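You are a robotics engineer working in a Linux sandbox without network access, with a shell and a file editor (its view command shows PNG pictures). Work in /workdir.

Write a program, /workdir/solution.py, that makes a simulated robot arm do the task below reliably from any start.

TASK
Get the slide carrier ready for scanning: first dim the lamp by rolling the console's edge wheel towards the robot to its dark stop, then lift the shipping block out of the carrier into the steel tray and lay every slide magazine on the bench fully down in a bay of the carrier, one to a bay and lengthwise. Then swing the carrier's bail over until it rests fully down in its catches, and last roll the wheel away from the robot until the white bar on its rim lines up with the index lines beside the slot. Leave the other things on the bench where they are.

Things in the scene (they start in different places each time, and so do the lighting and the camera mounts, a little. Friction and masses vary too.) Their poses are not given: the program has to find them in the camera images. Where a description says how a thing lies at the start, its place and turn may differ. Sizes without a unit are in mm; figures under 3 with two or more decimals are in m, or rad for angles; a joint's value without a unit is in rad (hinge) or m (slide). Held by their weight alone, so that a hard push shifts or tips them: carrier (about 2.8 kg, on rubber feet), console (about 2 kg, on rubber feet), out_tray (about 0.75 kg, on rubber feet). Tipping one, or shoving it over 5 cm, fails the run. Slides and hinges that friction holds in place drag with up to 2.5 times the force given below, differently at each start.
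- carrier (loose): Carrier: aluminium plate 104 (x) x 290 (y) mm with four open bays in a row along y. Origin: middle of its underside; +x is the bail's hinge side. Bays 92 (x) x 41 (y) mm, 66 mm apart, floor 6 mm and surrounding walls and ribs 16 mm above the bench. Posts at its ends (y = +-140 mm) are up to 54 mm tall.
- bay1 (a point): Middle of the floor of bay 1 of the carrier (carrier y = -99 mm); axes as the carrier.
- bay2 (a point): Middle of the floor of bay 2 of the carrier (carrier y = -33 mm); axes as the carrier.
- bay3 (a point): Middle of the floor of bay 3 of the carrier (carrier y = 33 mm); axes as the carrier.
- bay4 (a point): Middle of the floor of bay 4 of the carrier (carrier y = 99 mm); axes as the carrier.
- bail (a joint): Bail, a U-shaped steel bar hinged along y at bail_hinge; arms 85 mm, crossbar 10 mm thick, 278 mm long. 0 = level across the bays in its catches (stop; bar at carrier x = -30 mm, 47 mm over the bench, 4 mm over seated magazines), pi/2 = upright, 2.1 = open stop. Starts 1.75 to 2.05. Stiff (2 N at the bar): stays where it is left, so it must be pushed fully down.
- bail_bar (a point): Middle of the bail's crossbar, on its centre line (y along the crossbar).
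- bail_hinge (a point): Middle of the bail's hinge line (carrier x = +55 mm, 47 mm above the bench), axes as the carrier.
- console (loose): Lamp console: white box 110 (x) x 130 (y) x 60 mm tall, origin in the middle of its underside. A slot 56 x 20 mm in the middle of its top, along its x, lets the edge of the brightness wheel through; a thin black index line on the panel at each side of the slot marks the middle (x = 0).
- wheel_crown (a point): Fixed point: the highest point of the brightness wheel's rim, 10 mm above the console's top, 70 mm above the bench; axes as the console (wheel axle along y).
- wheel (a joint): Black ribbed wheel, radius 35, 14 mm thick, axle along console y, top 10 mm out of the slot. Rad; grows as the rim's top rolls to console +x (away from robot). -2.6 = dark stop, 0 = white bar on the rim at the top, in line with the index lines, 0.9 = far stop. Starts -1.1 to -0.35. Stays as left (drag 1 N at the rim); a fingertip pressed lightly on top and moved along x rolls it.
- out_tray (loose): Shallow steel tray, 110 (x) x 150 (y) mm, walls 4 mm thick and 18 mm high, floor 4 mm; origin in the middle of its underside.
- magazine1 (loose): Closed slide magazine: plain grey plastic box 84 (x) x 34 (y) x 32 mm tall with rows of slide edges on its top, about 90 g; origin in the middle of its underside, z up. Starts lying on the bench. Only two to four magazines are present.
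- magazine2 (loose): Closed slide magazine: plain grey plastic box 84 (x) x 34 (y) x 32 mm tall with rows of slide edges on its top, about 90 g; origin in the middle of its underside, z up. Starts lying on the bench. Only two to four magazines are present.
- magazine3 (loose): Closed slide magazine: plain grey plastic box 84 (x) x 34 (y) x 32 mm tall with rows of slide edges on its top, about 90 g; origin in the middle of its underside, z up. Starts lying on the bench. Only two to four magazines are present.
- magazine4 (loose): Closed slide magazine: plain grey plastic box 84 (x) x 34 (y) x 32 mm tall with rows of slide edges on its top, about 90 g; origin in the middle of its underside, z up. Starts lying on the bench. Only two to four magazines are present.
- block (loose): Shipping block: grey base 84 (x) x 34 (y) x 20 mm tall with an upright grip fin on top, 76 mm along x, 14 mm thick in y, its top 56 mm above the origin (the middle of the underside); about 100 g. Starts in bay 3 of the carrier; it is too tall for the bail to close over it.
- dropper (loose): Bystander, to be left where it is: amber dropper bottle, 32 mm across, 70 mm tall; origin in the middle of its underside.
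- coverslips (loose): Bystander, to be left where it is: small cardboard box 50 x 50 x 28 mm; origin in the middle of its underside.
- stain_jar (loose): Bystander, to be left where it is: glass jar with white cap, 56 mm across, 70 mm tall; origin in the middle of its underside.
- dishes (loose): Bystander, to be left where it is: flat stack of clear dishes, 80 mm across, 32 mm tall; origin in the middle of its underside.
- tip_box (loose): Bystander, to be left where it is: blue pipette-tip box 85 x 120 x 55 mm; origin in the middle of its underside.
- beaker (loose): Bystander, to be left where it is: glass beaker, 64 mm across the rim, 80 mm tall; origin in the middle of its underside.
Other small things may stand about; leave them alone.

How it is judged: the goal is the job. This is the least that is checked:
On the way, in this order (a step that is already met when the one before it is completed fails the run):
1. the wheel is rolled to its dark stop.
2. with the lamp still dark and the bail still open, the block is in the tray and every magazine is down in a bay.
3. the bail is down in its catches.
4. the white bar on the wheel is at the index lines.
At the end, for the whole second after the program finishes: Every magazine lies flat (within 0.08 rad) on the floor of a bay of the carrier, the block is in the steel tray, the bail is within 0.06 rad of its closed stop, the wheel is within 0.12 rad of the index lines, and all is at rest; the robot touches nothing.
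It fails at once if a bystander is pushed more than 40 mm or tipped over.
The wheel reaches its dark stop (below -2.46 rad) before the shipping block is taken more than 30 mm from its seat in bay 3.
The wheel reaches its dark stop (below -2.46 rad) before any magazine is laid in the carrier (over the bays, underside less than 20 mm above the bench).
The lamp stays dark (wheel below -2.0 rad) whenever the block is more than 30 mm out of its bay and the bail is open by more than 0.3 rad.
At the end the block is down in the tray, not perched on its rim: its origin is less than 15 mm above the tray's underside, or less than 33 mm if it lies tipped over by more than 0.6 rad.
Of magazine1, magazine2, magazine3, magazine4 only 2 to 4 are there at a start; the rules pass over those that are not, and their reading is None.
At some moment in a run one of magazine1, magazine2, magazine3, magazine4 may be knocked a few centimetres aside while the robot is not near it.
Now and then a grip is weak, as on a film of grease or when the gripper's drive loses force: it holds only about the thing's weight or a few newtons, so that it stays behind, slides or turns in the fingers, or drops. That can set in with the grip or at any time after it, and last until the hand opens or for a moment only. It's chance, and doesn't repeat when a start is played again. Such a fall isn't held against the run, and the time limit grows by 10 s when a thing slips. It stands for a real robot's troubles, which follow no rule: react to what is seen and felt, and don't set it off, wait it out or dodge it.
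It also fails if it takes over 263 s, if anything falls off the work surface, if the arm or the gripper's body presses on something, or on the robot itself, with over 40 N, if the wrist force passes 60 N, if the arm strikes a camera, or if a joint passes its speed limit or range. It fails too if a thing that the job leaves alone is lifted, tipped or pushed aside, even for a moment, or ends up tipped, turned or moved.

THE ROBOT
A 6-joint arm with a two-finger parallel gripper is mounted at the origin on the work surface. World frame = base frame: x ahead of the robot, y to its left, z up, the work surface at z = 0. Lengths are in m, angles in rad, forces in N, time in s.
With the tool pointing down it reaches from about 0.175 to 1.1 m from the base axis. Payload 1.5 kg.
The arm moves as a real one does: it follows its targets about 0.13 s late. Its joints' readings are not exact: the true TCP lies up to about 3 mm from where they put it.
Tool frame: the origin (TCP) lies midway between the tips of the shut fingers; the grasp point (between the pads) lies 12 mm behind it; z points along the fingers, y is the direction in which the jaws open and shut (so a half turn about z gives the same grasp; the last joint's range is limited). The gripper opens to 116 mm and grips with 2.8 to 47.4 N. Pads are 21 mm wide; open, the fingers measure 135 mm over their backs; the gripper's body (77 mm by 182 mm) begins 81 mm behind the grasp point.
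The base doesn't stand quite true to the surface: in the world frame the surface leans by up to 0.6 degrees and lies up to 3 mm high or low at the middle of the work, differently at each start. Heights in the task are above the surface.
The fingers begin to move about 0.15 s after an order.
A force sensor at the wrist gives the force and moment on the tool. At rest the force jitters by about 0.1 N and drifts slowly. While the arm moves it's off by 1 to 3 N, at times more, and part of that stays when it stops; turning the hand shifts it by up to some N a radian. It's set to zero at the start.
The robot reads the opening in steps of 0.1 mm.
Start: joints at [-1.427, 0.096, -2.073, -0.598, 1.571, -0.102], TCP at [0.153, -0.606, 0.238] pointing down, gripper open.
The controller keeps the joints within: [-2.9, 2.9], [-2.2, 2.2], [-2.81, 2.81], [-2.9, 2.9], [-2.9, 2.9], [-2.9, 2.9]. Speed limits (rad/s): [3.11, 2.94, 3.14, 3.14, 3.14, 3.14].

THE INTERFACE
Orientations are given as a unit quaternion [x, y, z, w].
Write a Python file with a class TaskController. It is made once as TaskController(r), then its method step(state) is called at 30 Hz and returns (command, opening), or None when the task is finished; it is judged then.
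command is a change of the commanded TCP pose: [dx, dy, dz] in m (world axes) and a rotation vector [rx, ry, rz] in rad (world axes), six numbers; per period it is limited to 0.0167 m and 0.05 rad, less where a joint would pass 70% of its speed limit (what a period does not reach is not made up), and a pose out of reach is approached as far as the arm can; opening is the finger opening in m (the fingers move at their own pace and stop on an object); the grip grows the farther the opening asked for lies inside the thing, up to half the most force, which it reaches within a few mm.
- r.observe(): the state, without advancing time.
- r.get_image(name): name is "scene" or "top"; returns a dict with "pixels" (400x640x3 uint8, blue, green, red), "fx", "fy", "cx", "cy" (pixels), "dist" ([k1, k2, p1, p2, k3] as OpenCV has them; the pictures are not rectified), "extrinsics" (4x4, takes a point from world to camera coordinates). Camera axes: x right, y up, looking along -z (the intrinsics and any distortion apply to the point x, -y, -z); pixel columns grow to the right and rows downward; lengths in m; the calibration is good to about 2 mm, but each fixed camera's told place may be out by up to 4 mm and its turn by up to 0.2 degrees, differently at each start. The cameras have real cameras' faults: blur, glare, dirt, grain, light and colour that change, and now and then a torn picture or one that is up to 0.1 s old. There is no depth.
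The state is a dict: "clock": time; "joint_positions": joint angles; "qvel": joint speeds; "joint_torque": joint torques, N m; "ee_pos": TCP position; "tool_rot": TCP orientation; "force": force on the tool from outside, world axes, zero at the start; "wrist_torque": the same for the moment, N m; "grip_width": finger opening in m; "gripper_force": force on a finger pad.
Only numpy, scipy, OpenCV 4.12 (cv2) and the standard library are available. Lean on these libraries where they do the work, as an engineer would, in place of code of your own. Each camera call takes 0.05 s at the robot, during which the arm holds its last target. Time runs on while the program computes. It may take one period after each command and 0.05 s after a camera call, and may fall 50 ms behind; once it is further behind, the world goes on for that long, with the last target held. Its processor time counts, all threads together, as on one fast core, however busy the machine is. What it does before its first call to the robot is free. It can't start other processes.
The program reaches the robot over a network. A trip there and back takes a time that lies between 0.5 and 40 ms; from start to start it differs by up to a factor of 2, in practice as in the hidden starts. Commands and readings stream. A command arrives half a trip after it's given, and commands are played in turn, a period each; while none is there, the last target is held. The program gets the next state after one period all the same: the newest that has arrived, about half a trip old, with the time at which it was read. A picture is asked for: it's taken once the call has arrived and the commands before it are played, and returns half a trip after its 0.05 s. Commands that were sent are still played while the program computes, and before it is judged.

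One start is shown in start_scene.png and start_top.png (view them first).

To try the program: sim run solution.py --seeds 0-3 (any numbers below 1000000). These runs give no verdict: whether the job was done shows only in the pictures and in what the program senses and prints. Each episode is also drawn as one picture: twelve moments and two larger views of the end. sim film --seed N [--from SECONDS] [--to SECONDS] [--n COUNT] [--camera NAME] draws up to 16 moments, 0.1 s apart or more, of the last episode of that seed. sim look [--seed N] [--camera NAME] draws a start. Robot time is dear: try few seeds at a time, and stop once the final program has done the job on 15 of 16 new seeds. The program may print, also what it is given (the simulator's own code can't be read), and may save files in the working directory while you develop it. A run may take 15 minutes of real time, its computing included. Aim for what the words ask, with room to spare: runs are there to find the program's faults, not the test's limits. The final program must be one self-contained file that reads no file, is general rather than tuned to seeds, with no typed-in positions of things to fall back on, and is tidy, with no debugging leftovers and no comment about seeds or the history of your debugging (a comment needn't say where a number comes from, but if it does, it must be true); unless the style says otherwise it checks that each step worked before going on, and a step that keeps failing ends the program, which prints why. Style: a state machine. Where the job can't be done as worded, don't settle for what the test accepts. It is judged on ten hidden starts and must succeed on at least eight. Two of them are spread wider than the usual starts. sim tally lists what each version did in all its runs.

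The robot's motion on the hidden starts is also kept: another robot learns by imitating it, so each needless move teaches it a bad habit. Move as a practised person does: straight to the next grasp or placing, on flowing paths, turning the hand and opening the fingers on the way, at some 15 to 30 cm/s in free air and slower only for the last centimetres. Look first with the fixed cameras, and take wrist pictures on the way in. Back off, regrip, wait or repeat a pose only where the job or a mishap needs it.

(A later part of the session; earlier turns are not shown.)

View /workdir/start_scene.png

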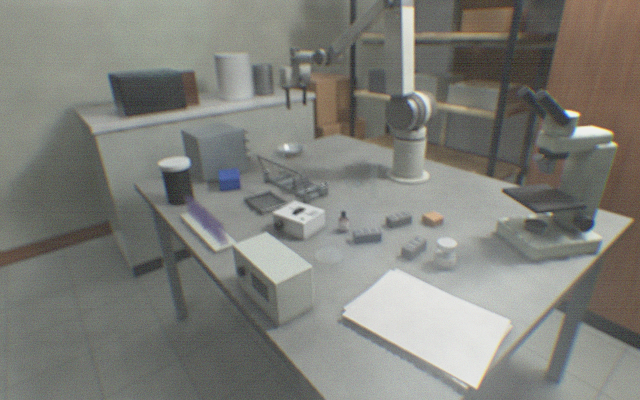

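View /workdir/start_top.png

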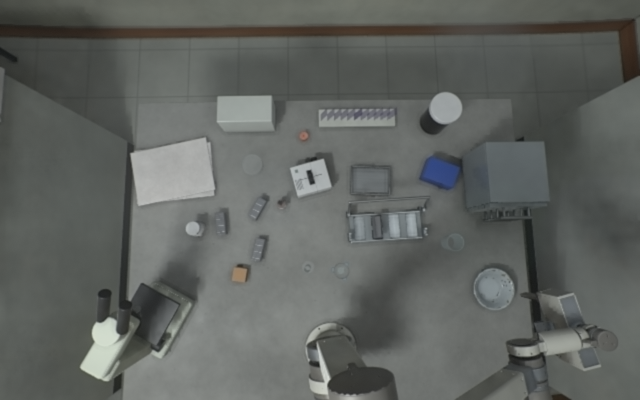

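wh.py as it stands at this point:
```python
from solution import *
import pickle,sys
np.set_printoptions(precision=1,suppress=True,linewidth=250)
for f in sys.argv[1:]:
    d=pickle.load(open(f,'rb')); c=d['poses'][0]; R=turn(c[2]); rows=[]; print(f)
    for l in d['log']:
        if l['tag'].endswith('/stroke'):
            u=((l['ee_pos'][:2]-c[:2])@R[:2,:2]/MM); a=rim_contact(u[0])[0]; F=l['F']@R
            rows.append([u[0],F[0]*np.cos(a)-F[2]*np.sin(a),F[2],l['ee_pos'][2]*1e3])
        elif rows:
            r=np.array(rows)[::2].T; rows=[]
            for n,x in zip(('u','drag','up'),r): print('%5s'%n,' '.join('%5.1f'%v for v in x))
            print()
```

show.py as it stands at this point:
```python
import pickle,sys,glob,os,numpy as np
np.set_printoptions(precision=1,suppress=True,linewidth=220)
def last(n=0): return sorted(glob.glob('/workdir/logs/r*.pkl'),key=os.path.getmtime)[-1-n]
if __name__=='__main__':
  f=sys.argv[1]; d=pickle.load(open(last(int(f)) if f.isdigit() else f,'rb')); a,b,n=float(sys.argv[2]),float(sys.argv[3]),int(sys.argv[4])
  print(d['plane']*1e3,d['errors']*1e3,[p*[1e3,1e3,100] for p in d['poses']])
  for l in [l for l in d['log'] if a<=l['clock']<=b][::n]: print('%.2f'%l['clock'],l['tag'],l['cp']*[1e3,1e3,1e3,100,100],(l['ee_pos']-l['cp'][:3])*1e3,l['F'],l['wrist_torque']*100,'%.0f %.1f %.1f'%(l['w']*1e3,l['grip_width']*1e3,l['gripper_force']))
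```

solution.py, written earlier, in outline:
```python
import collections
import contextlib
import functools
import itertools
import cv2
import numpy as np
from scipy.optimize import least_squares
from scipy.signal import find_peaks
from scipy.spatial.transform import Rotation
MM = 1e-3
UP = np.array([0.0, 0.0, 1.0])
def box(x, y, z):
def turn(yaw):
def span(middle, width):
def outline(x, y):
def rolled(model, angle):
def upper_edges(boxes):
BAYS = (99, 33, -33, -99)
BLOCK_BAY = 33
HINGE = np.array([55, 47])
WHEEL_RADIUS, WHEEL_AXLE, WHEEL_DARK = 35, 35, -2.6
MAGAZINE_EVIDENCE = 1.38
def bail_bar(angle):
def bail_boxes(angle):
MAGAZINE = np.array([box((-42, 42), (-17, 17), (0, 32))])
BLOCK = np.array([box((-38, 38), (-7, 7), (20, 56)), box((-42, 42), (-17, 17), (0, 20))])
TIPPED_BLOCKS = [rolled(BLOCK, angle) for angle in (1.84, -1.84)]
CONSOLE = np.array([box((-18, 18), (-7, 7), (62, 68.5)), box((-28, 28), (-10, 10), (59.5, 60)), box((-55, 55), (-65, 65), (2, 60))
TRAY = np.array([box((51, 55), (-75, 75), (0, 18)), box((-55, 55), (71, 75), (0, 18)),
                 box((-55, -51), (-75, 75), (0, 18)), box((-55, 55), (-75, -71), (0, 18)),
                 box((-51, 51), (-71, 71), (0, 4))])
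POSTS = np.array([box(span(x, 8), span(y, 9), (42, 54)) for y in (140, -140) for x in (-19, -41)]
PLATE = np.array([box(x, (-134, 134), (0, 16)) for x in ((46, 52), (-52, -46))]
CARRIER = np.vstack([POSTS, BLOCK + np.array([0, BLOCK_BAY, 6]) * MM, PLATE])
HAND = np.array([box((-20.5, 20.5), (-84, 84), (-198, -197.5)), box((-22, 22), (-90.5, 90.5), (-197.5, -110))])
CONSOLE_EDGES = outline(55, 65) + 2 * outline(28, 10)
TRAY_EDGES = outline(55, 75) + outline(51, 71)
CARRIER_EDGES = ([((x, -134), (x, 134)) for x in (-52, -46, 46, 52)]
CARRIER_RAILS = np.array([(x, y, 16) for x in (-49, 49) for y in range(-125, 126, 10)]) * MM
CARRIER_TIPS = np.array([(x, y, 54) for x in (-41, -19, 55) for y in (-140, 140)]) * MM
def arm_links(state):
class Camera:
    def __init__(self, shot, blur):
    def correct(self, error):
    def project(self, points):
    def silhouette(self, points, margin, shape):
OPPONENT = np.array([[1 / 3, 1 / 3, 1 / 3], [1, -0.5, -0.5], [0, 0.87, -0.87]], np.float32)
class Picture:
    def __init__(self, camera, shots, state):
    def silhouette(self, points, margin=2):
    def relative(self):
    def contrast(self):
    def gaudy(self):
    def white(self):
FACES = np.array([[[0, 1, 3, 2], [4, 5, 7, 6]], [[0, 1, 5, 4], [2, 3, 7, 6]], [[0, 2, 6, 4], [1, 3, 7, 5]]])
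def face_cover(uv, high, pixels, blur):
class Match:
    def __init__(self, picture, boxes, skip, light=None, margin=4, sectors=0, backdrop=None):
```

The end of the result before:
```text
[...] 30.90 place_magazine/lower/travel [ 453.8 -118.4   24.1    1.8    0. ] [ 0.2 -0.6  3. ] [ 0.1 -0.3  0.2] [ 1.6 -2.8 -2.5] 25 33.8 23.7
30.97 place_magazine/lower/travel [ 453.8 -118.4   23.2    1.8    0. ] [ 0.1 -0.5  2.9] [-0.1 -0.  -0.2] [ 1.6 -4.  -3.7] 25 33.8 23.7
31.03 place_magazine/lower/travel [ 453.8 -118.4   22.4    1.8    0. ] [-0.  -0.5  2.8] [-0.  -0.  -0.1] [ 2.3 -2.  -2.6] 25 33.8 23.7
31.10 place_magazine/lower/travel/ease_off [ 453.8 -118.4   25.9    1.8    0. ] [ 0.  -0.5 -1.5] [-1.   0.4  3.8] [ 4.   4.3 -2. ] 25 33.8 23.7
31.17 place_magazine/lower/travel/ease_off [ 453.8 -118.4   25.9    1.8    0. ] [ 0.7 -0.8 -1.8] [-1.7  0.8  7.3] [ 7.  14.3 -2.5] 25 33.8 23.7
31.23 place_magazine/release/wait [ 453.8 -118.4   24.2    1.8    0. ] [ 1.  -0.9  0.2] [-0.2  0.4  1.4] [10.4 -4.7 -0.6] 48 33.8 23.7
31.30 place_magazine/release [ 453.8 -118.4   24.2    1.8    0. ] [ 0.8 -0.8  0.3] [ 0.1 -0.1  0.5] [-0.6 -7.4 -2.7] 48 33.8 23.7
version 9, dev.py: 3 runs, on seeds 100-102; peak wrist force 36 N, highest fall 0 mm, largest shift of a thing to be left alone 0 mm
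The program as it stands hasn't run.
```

```bash
cd /workdir && export OMP_NUM_THREADS=1 OPENBLAS_NUM_THREADS=1; cat > wh.py <<'E'
from solution import *
import pickle,sys
for f in sys.argv[1:]:
    d=pickle.load(open(f,'rb')); c=d['poses'][0]; R=turn(c[2]); print(f); L=d['log']
    on=[l['tag']=='set_wheel/stroke' for l in L]; i=0
    while i<len(L):
        if on[i]:
            j=i
            while on[j]: j+=1
            rows=[]
            for l in L[i-4:j+12:2]:
                u=((l['ee_pos'][:2]-c[:2])@R[:2,:2]/MM); a=rim_contact(u[0])[0]; F=l['F']@R
                h=d['plane'][0]+(l['ee_pos'][:2]-[.5,0])@d['plane'][1:]
                rows.append([u[0],-(F[0]*np.cos(a)-F[2]*np.sin(a)),F[2],(l['ee_pos'][2]-h)*1e3])
            for n,x in zip(('u','drag','up','z'),np.array(rows).T): print('%5s'%n,' '.join('%5.1f'%v for v in x))
            print(); i=j
        i+=1
E
python3 wh.py logs/r221997_6590.pkl logs/r222008_6592.pkl logs/r222020_6593.pkl; python3 show.py logs/r222008_6592.pkl 41.3 45.2 3
```

```text
logs/r221997_6590.pkl
    u -23.8 -23.5 -23.2 -23.2 -23.1 -22.3 -19.9 -16.0 -12.4  -9.4  -6.7  -3.7   0.7   5.0   8.2  10.7  12.9  15.0  17.1  19.3  21.2  22.7  23.8  24.3  23.7  22.2  20.2
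 drag  -0.2   0.0   0.6   0.6   0.3   2.7   3.2   1.7   2.3  -0.1   0.1   2.8   2.7   2.5   1.9   1.6   1.5   1.6   2.3   2.3   1.8   2.0   1.6   1.7  -2.3  -0.4  -0.4
   up   0.7   3.8   3.3   3.4   5.6  13.6  14.9   4.0   5.2  -0.1   0.2   6.3  12.6  12.1   8.7   5.4   3.5   2.5   4.0   4.7   5.5   6.0   5.8   4.6   2.9  -0.3   0.6
    z  68.2  67.4  67.1  67.1  66.9  66.3  66.8  68.4  70.2  71.3  71.5  70.7  70.7  70.8  70.8  70.7  70.5  69.9  69.0  68.1  67.2  66.5  65.9  66.0  66.0  68.7  75.2

    u -22.8 -22.5 -22.5 -22.4 -22.4 -22.4 -22.1 -19.9 -17.3 -14.7 -10.9  -8.3  -5.0  -0.7   3.7   8.0  11.6  14.4  16.2  17.8  19.0  19.9  20.1  18.9  17.2  18.2
 drag  -0.8  -0.5  -0.8  -0.1  -1.6  -1.3   4.0   3.4   2.7   4.6   1.7   2.1   2.8   2.2   2.1   2.1   2.2   0.8   2.1   1.9   1.9   1.7   1.2  -0.9   0.2   0.4
   up   1.0   6.0   6.6   5.2   8.1  17.4  21.8  16.6   9.7   9.1   4.4   4.1   4.7   4.6   4.8   5.0   3.9   1.5   3.1   4.1   5.3   4.3   4.8  -0.1  -1.2  -0.7
    z  68.4  67.2  66.8  67.0  66.8  66.0  65.6  66.5  67.7  68.9  70.7  70.8  70.8  70.8  70.8  70.8  70.7  70.2  69.4  68.7  68.0  67.6  67.8  68.6  73.6  84.6

    u  -5.2  -4.7  -4.0  -4.0  -4.0  -3.5  -2.0   0.4   3.4   5.7   6.8   6.8   6.1   3.6   3.0
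 drag  -0.2   2.1   1.9   1.9   2.0   0.4   0.2   2.3   2.1   1.9   2.0   0.2  -1.1   0.2   0.1
   up   0.0   9.5   4.6   4.4   4.4   0.2  -0.1   8.2  11.0   9.0   8.5   8.1   0.5  -1.4  -0.5
    z  71.3  70.7  70.8  70.8  70.8  71.0  71.0  70.7  70.7  70.8  70.8  70.8  70.9  73.3  81.7

logs/r222008_6592.pkl
    u -24.2 -23.8 -23.6 -23.6 -23.4 -22.6 -20.2 -16.1 -12.5  -9.3  -6.5  -3.5   0.9   5.2   8.7  11.3  13.4  15.2  16.9  18.9  20.7  22.2  23.3  23.8  23.2  21.8  19.7
 drag   0.2   0.2   0.9   0.6   0.7   3.3   3.7   2.2   3.0   0.2   0.7   3.2   2.6   2.1   1.9   1.9   2.3   2.2   2.4   1.9   2.4   2.0   1.9   2.0  -2.0  -0.5  -1.1
   up   0.7   3.9   3.5   3.6   5.9  13.9  15.4   5.2   8.8  -0.4   0.1   3.9  10.9  12.2   9.7   6.1   4.1   2.4   4.2   4.8   5.5   5.9   6.0   5.2   3.1  -1.0   0.4
    z  67.7  66.8  66.5  66.5  66.3  65.7  66.2  68.0  69.8  71.0  71.2  70.5  70.4  70.4  70.4  70.4  70.2  69.6  68.7  67.9  67.1  66.5  65.9  65.9  66.0  68.6  75.0

    u -23.2 -23.0 -23.0 -22.9 -22.9 -23.2 -23.0 -20.9 -18.0 -15.1 -11.4  -8.2  -5.2  -1.8   1.8   5.4   8.7  11.5  13.8  15.2  16.6  18.5  20.2  20.7  19.8  18.5  18.9
 drag   0.1  -0.9  -0.7  -0.5  -1.5  -1.9   3.9   4.2   3.1   2.5   3.6   2.5   2.4   2.5   2.3   2.3   2.0   1.5   2.0   2.6   2.3   2.1   1.7   0.6  -0.6   0.0  -0.3
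   up  -0.1   5.0   4.7   4.1   5.8  13.8  21.0  19.4  11.7   4.6   9.5   4.5   5.3   6.5   7.9   7.9   7.4   6.3   6.0   3.6   3.6   3.5   2.9   2.5  -1.0  -1.3  -1.2
    z  68.4  67.0  66.5  66.7  66.6  65.7  64.9  65.7  67.0  68.4  70.0  70.6  70.5  70.4  70.4  70.4  70.3  70.2  69.9  69.2  68.5  68.1  67.8  68.0  69.0  74.6  85.8

    u  -3.9  -3.0  -2.4  -2.3  -2.3  -1.7  -0.3   1.4   3.7   5.5   6.2   6.2   4.4   2.4   2.4
 drag   0.0   1.9   2.0   2.1   2.4   0.4   0.2   2.5   2.2   1.9   1.9  -1.5   0.2  -0.2   0.3
   up   0.0   8.4   5.5   5.3   5.1   0.1   0.2   8.0   9.5   8.7   6.7   7.0  -1.2  -0.5  -0.5
    z  70.7  70.4  70.5  70.5  70.5  70.8  70.8  70.4  70.4  70.4  70.5  70.5  71.0  75.6  85.8

logs/r222020_6593.pkl
    u -23.8 -23.5 -23.3 -23.2 -23.1 -22.4 -20.0 -16.1 -12.6  -9.4  -6.6  -3.6   0.5   4.9   8.4  11.0  13.1  15.0  16.7  18.7  20.6  22.3  23.5  24.3  24.3  23.2  21.8  17.3
 drag   0.1   0.4   0.8   0.6   0.7   3.2   3.6   2.2   3.1  -0.2   0.1   0.1   2.5   2.4   2.0   2.0   2.6   2.0   2.6   2.5   2.3   2.3   2.0   1.8   0.8  -1.2  -1.1  -1.3
   up   0.7   3.9   3.5   3.5   5.6  13.1  15.1   4.5   8.8  -0.2   0.1   0.5  11.5  12.6  10.6   6.9   4.2   1.5   3.3   4.4   5.4   6.0   5.6   4.5   5.7  -0.7  -0.7   0.4
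    z  68.3  67.5  67.1  67.2  67.0  66.4  66.9  68.5  70.2  71.4  71.7  71.0  70.8  70.7  70.7  70.7  70.5  70.1  69.2  68.4  67.5  66.7  66.1  65.8  65.8  66.8  71.7  78.0

    u -22.9 -22.6 -22.5 -22.5 -22.5 -22.7 -22.4 -20.2 -17.5 -14.8 -11.0  -8.1  -4.7  -0.9   2.7   6.2   9.3  12.0  14.2  15.4  16.9  18.8  20.6  21.4  21.1  19.6  19.5
 drag  -0.1  -0.8  -0.7   0.1  -1.2  -1.2   4.7   3.4   3.2   2.3   2.7   2.7   2.6   2.6   2.8   2.0   1.8   2.0   2.4   2.5   2.7   2.5   2.3   1.6  -0.8   0.2   0.2
   up   1.0   6.6   6.6   5.2   8.0  17.5  21.4  16.8   9.8   3.8   5.8   5.2   5.6   7.2   8.0   7.6   6.7   5.6   5.3   3.4   3.5   3.4   3.4   2.5   1.0  -0.8  -1.0
    z  68.5  67.3  66.9  67.1  66.9  66.1  65.6  66.5  67.8  69.0  70.7  70.9  70.9  70.9  70.8  70.8  70.8  70.6  70.3  69.4  68.7  68.3  68.0  68.0  68.1  70.8  79.2

    u  -3.7  -2.9  -2.3  -2.3  -2.3  -1.6  -0.1   1.6   3.8   5.5   5.9   5.4   2.8   1.8
 drag  -0.0   2.7   1.9   1.9   2.4   0.4   0.2   2.3   2.2   2.5  -0.0  -2.0   0.8   0.3
   up   0.2   9.2   5.3   5.1   4.7   0.2   0.3   8.9  10.5   9.0   6.9   2.1  -1.0  -0.1
    z  71.3  70.8  70.9  70.9  70.9  71.2  71.2  70.8  70.8  70.8  70.9  71.0  72.6  80.1

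[-3.1  4.8 -6. ] [[ 0.1  0.3 -2.3 -0.4  0.3  1.1]
 [-0.6  0.3 -1.5 -0.6 -1.2  0.9]] [array([653.8,  78.8,  11.9]), array([ 454.1, -151.2,    1.8]), array([ 633.1, -306.6,    1.4]), array([515.5, 175.8, -24.7]), array([396.2, 167.9,  45.1]), array([551.8, 295. ,   7.4])]
41.31 swing_bail/travel [ 569.3 -149.1  117.1    1.8    0. ] [-4.5 -4.5 25.1] [0.2 0.4 0.5] [ 3.3 -8.1 -3.2] 0 0.4 0.0
41.41 swing_bail/travel [ 569.3 -149.1  112.8    1.8    0. ] [-1.  -3.5 15.7] [-0.7 -0.  -0.4] [ 3.  -4.6 -1.6] 0 0.4 0.0
41.51 swing_bail/travel [ 565.  -149.2  114.1    1.8    0. ] [ 5.3 -3.7  5.4] [-0.3 -0.1 -0.6] [ 0.5 -4.6 -3.8] 0 0.4 0.0
41.61 swing_bail/travel [ 554.4 -149.4  117.5    1.8    0. ] [15.2 -3.  -0.7] [ 0.9 -0.   0.6] [  0.8 -10.2  -3. ] 0 0.4 0.0
41.71 swing_bail/travel [ 542.9 -149.6  120.4    1.8    0. ] [19.3  0.1 -5. ] [ 0.2 -0.1 -0.5] [ 2.  -5.8 -3. ] 0 0.4 0.0
41.81 swing_bail/travel [ 531.  -149.8  121.6    1.8    0. ] [20.   2.2 -3. ] [ 3.5 -2.1 -0.8] [-60.4 -90.9   1.7] 0 0.4 2.1
41.91 swing_bail/travel [ 519.1 -150.   121.1    1.8    0. ] [20.2  1.9  1.4] [4.  0.7 0. ] [  3.2 -89.1  -2.7] 0 0.4 2.1
42.01 swing_bail/travel [ 507.4 -150.2  118.8    1.8    0. ] [20.3  1.3  5.2] [3.7 3.3 3.7] [ 58.4 -90.2  -3.1] 0 0.4 2.2
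42.11 swing_bail/travel [ 496.2 -150.4  114.7    1.8    0. ] [19.7  0.6  8.2] [3.7 1.  4.8] [ 26.  -78.9  -2.9] 0 0.4 1.9
42.21 swing_bail/travel [ 485.8 -150.6  108.8    1.8    0. ] [18.   0.  10.3] [3.  0.3 3.8] [  5.4 -66.7  -0.6] 0 0.4 1.6
42.31 swing_bail/travel [ 476.4 -150.8  101.5    1.8    0. ] [15.5 -0.2 11.8] [2.8 0.9 3.5] [  2.1 -57.7  -1.7] 0 0.4 1.4
42.41 swing_bail/travel [ 468.2 -150.9   92.8    1.8    0. ] [13.4 -0.2 13.9] [2.1 0.4 2.7] [  4.8 -53.8  -2. ] 0 0.4 1.3
42.51 swing_bail/travel [ 461.2 -151.1   83.1    1.8    0. ] [12.1 -0.5 17.7] [1.6 0.6 3.6] [  8.5 -48.2  -2.8] 0 0.4 1.2
42.61 swing_bail/travel [ 456.5 -151.1   74.9    1.8    0. ] [ 9.5 -0.8 17.3] [1.9 0.3 3. ] [  1.9 -47.8  -0.3] 0 0.4 1.2
42.71 press_bail/travel [ 456.2 -151.1   73.3    1.8    0. ] [ 3.1 -0.7  8.9] [1.8 0.1 2.2] [ -4.9 -43.3  -2.2] 0 0.4 1.2
42.81 press_bail/travel [ 462.6 -151.    75.9    1.8    0. ] [-7.7 -0.4 -0.9] [ 1.6 -0.3  2. ] [ -7.5 -38.4  -1.6] 0 0.4 1.1
42.91 press_bail/travel [ 469.3 -150.9   84.2    1.8    0. ] [-14.8  -0.3 -11.2] [-0.3  0.5 -0.2] [ 7.2  0.7 -2.1] 0 0.4 0.1
43.01 press_bail/travel [ 470.5 -150.9   95.1    1.8    0. ] [-11.6  -0.6 -19.8] [ 0.1 -0.1 -0.3] [ 0.9 -2.2 -2.1] 0 0.4 0.0
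43.11 press_bail/travel [ 468.2 -150.9  105.7    1.8    0. ] [ -2.7  -1.1 -21.3] [ 0.6  0.2 -0.2] [ 2.2 -7.3 -2.2] 0 0.4 0.0
43.21 press_bail/travel [ 461.2 -151.1  110.     1.8    0. ] [  6.4  -1.4 -13.4] [ 0.3 -0.2 -0.2] [ 1.3 -3.7 -2.1] 0 0.4 0.0
43.31 press_bail/travel [ 451.1 -151.2  106.3    1.8    0. ] [16.4 -1.2  2.1] [0.3 0.2 1.2] [ 3.  -6.6 -1.7] 0 0.4 0.0
43.41 press_bail/travel [ 443.4 -151.4   98.5    1.8    0. ] [18.7 -1.1 14. ] [ 0.1 -0.7  1.2] [ 0.6 -6.8 -1.5] 0 0.4 0.0
43.51 press_bail/travel [ 436.1 -151.5   90.4    1.8    0. ] [13.5  0.4 14.8] [-0.8  0.5 -0. ] [ 4.2  0.2 -2. ] 0 0.4 0.0
43.61 press_bail/travel [ 430.1 -151.6   81.2    1.8    0. ] [10.6  0.3 16.3] [2.  1.1 3. ] [ 15.9 -49.5  -1.3] 0 0.4 1.0
43.71 press_bail/travel [ 426.2 -151.7   72.2    1.8    0. ] [ 8.4 -0.3 16.9] [1.6 0.7 1.9] [ 29.8 -43.   -2.1] 0 0.4 1.2
43.81 press_bail/travel [ 424.2 -151.7   65.5    1.8    0. ] [ 5.2 -0.6 14.3] [1.8 0.2 2.3] [ 10.5 -50.9  -0.7] 0 0.4 1.1
43.91 press_bail/travel [ 423.1 -151.7   60.7    1.8    0. ] [ 2.8 -0.6 10.7] [ 1.5 -0.5  2.4] [ -5.8 -52.6  -1.8] 0 0.4 1.1
44.01 press_bail/travel [ 422.6 -151.7   57.2    1.8    0. ] [ 1.5 -0.7  7.6] [ 1.  -0.5  1.3] [-13.2 -44.5  -1.3] 0 0.4 1.2
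44.11 press_bail/travel [ 422.4 -151.8   54.8    1.8    0. ] [ 0.8 -0.7  5.4] [ 0.7 -0.8  1.7] [-22.  -36.3  -2.1] 0 0.4 1.3
44.21 press_bail/travel [ 422.3 -151.8   53.1    1.8    0. ] [ 0.4 -0.7  4.1] [ 0.5 -1.1  1.5] [-29.7 -25.5  -2.1] 0 0.4 1.3
44.31 press_bail/travel [ 422.3 -151.8   51.8    1.8    0. ] [ 0.2 -0.7  3.1] [-0.1 -1.3  1.8] [-37.3 -16.5  -1.8] 0 0.4 1.3
44.41 press_bail/travel [ 422.2 -151.8   50.9    1.8    0. ] [ 0.1 -0.7  2.6] [-0.3 -1.4  2.1] [-42.6  -8.1  -2.3] 0 0.4 1.4
44.51 press_bail/travel [ 422.2 -151.8   50.     1.8    0. ] [ 0.  -0.7  2.3] [-1.  -1.6  2. ] [-45.3  -3.6  -2.7] 0 0.4 1.4
44.61 press_bail/travel [ 422.2 -151.8   49.1    1.8    0. ] [-0.  -0.6  2.3] [-0.9 -1.9  2.1] [-47.9   3.4  -1.7] 0 0.4 1.4
44.71 press_bail/travel [ 422.2 -151.8   48.2    1.8    0. ] [-0.  -0.6  2.3] [-1.3 -1.9  1.9] [-51.1   7.4  -3.3] 0 0.4 1.4
44.81 press_bail/travel [ 422.2 -151.8   47.3    1.8    0. ] [-0.1 -0.6  2.2] [-1.4 -2.2  2.1] [-53.7  11.4  -2.4] 0 0.4 1.4
44.91 press_bail/travel/ease_off [ 422.2 -151.8   50.5    1.8    0. ] [ 0.1 -0.8 -1.7] [-9.   1.1 15. ] [ 15.9 175.7  -1.4] 0 0.4 8.0
45.01 set_wheel/stroke/travel [ 422.2 -151.8   50.8    1.8    0. ] [ 0.1 -0.8 -1.9] [-8.5  0.8 11.1] [ 13.7 167.8  -0.5] 0 0.4 6.1
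45.11 set_wheel/stroke/travel [ 422.2 -151.8   60.4    1.8    0. ] [ -0.1  -0.6 -11.3] [-0.6 -2.4  2.2] [-62.4  -3.3  -2.7] 0 0.4 1.7
```

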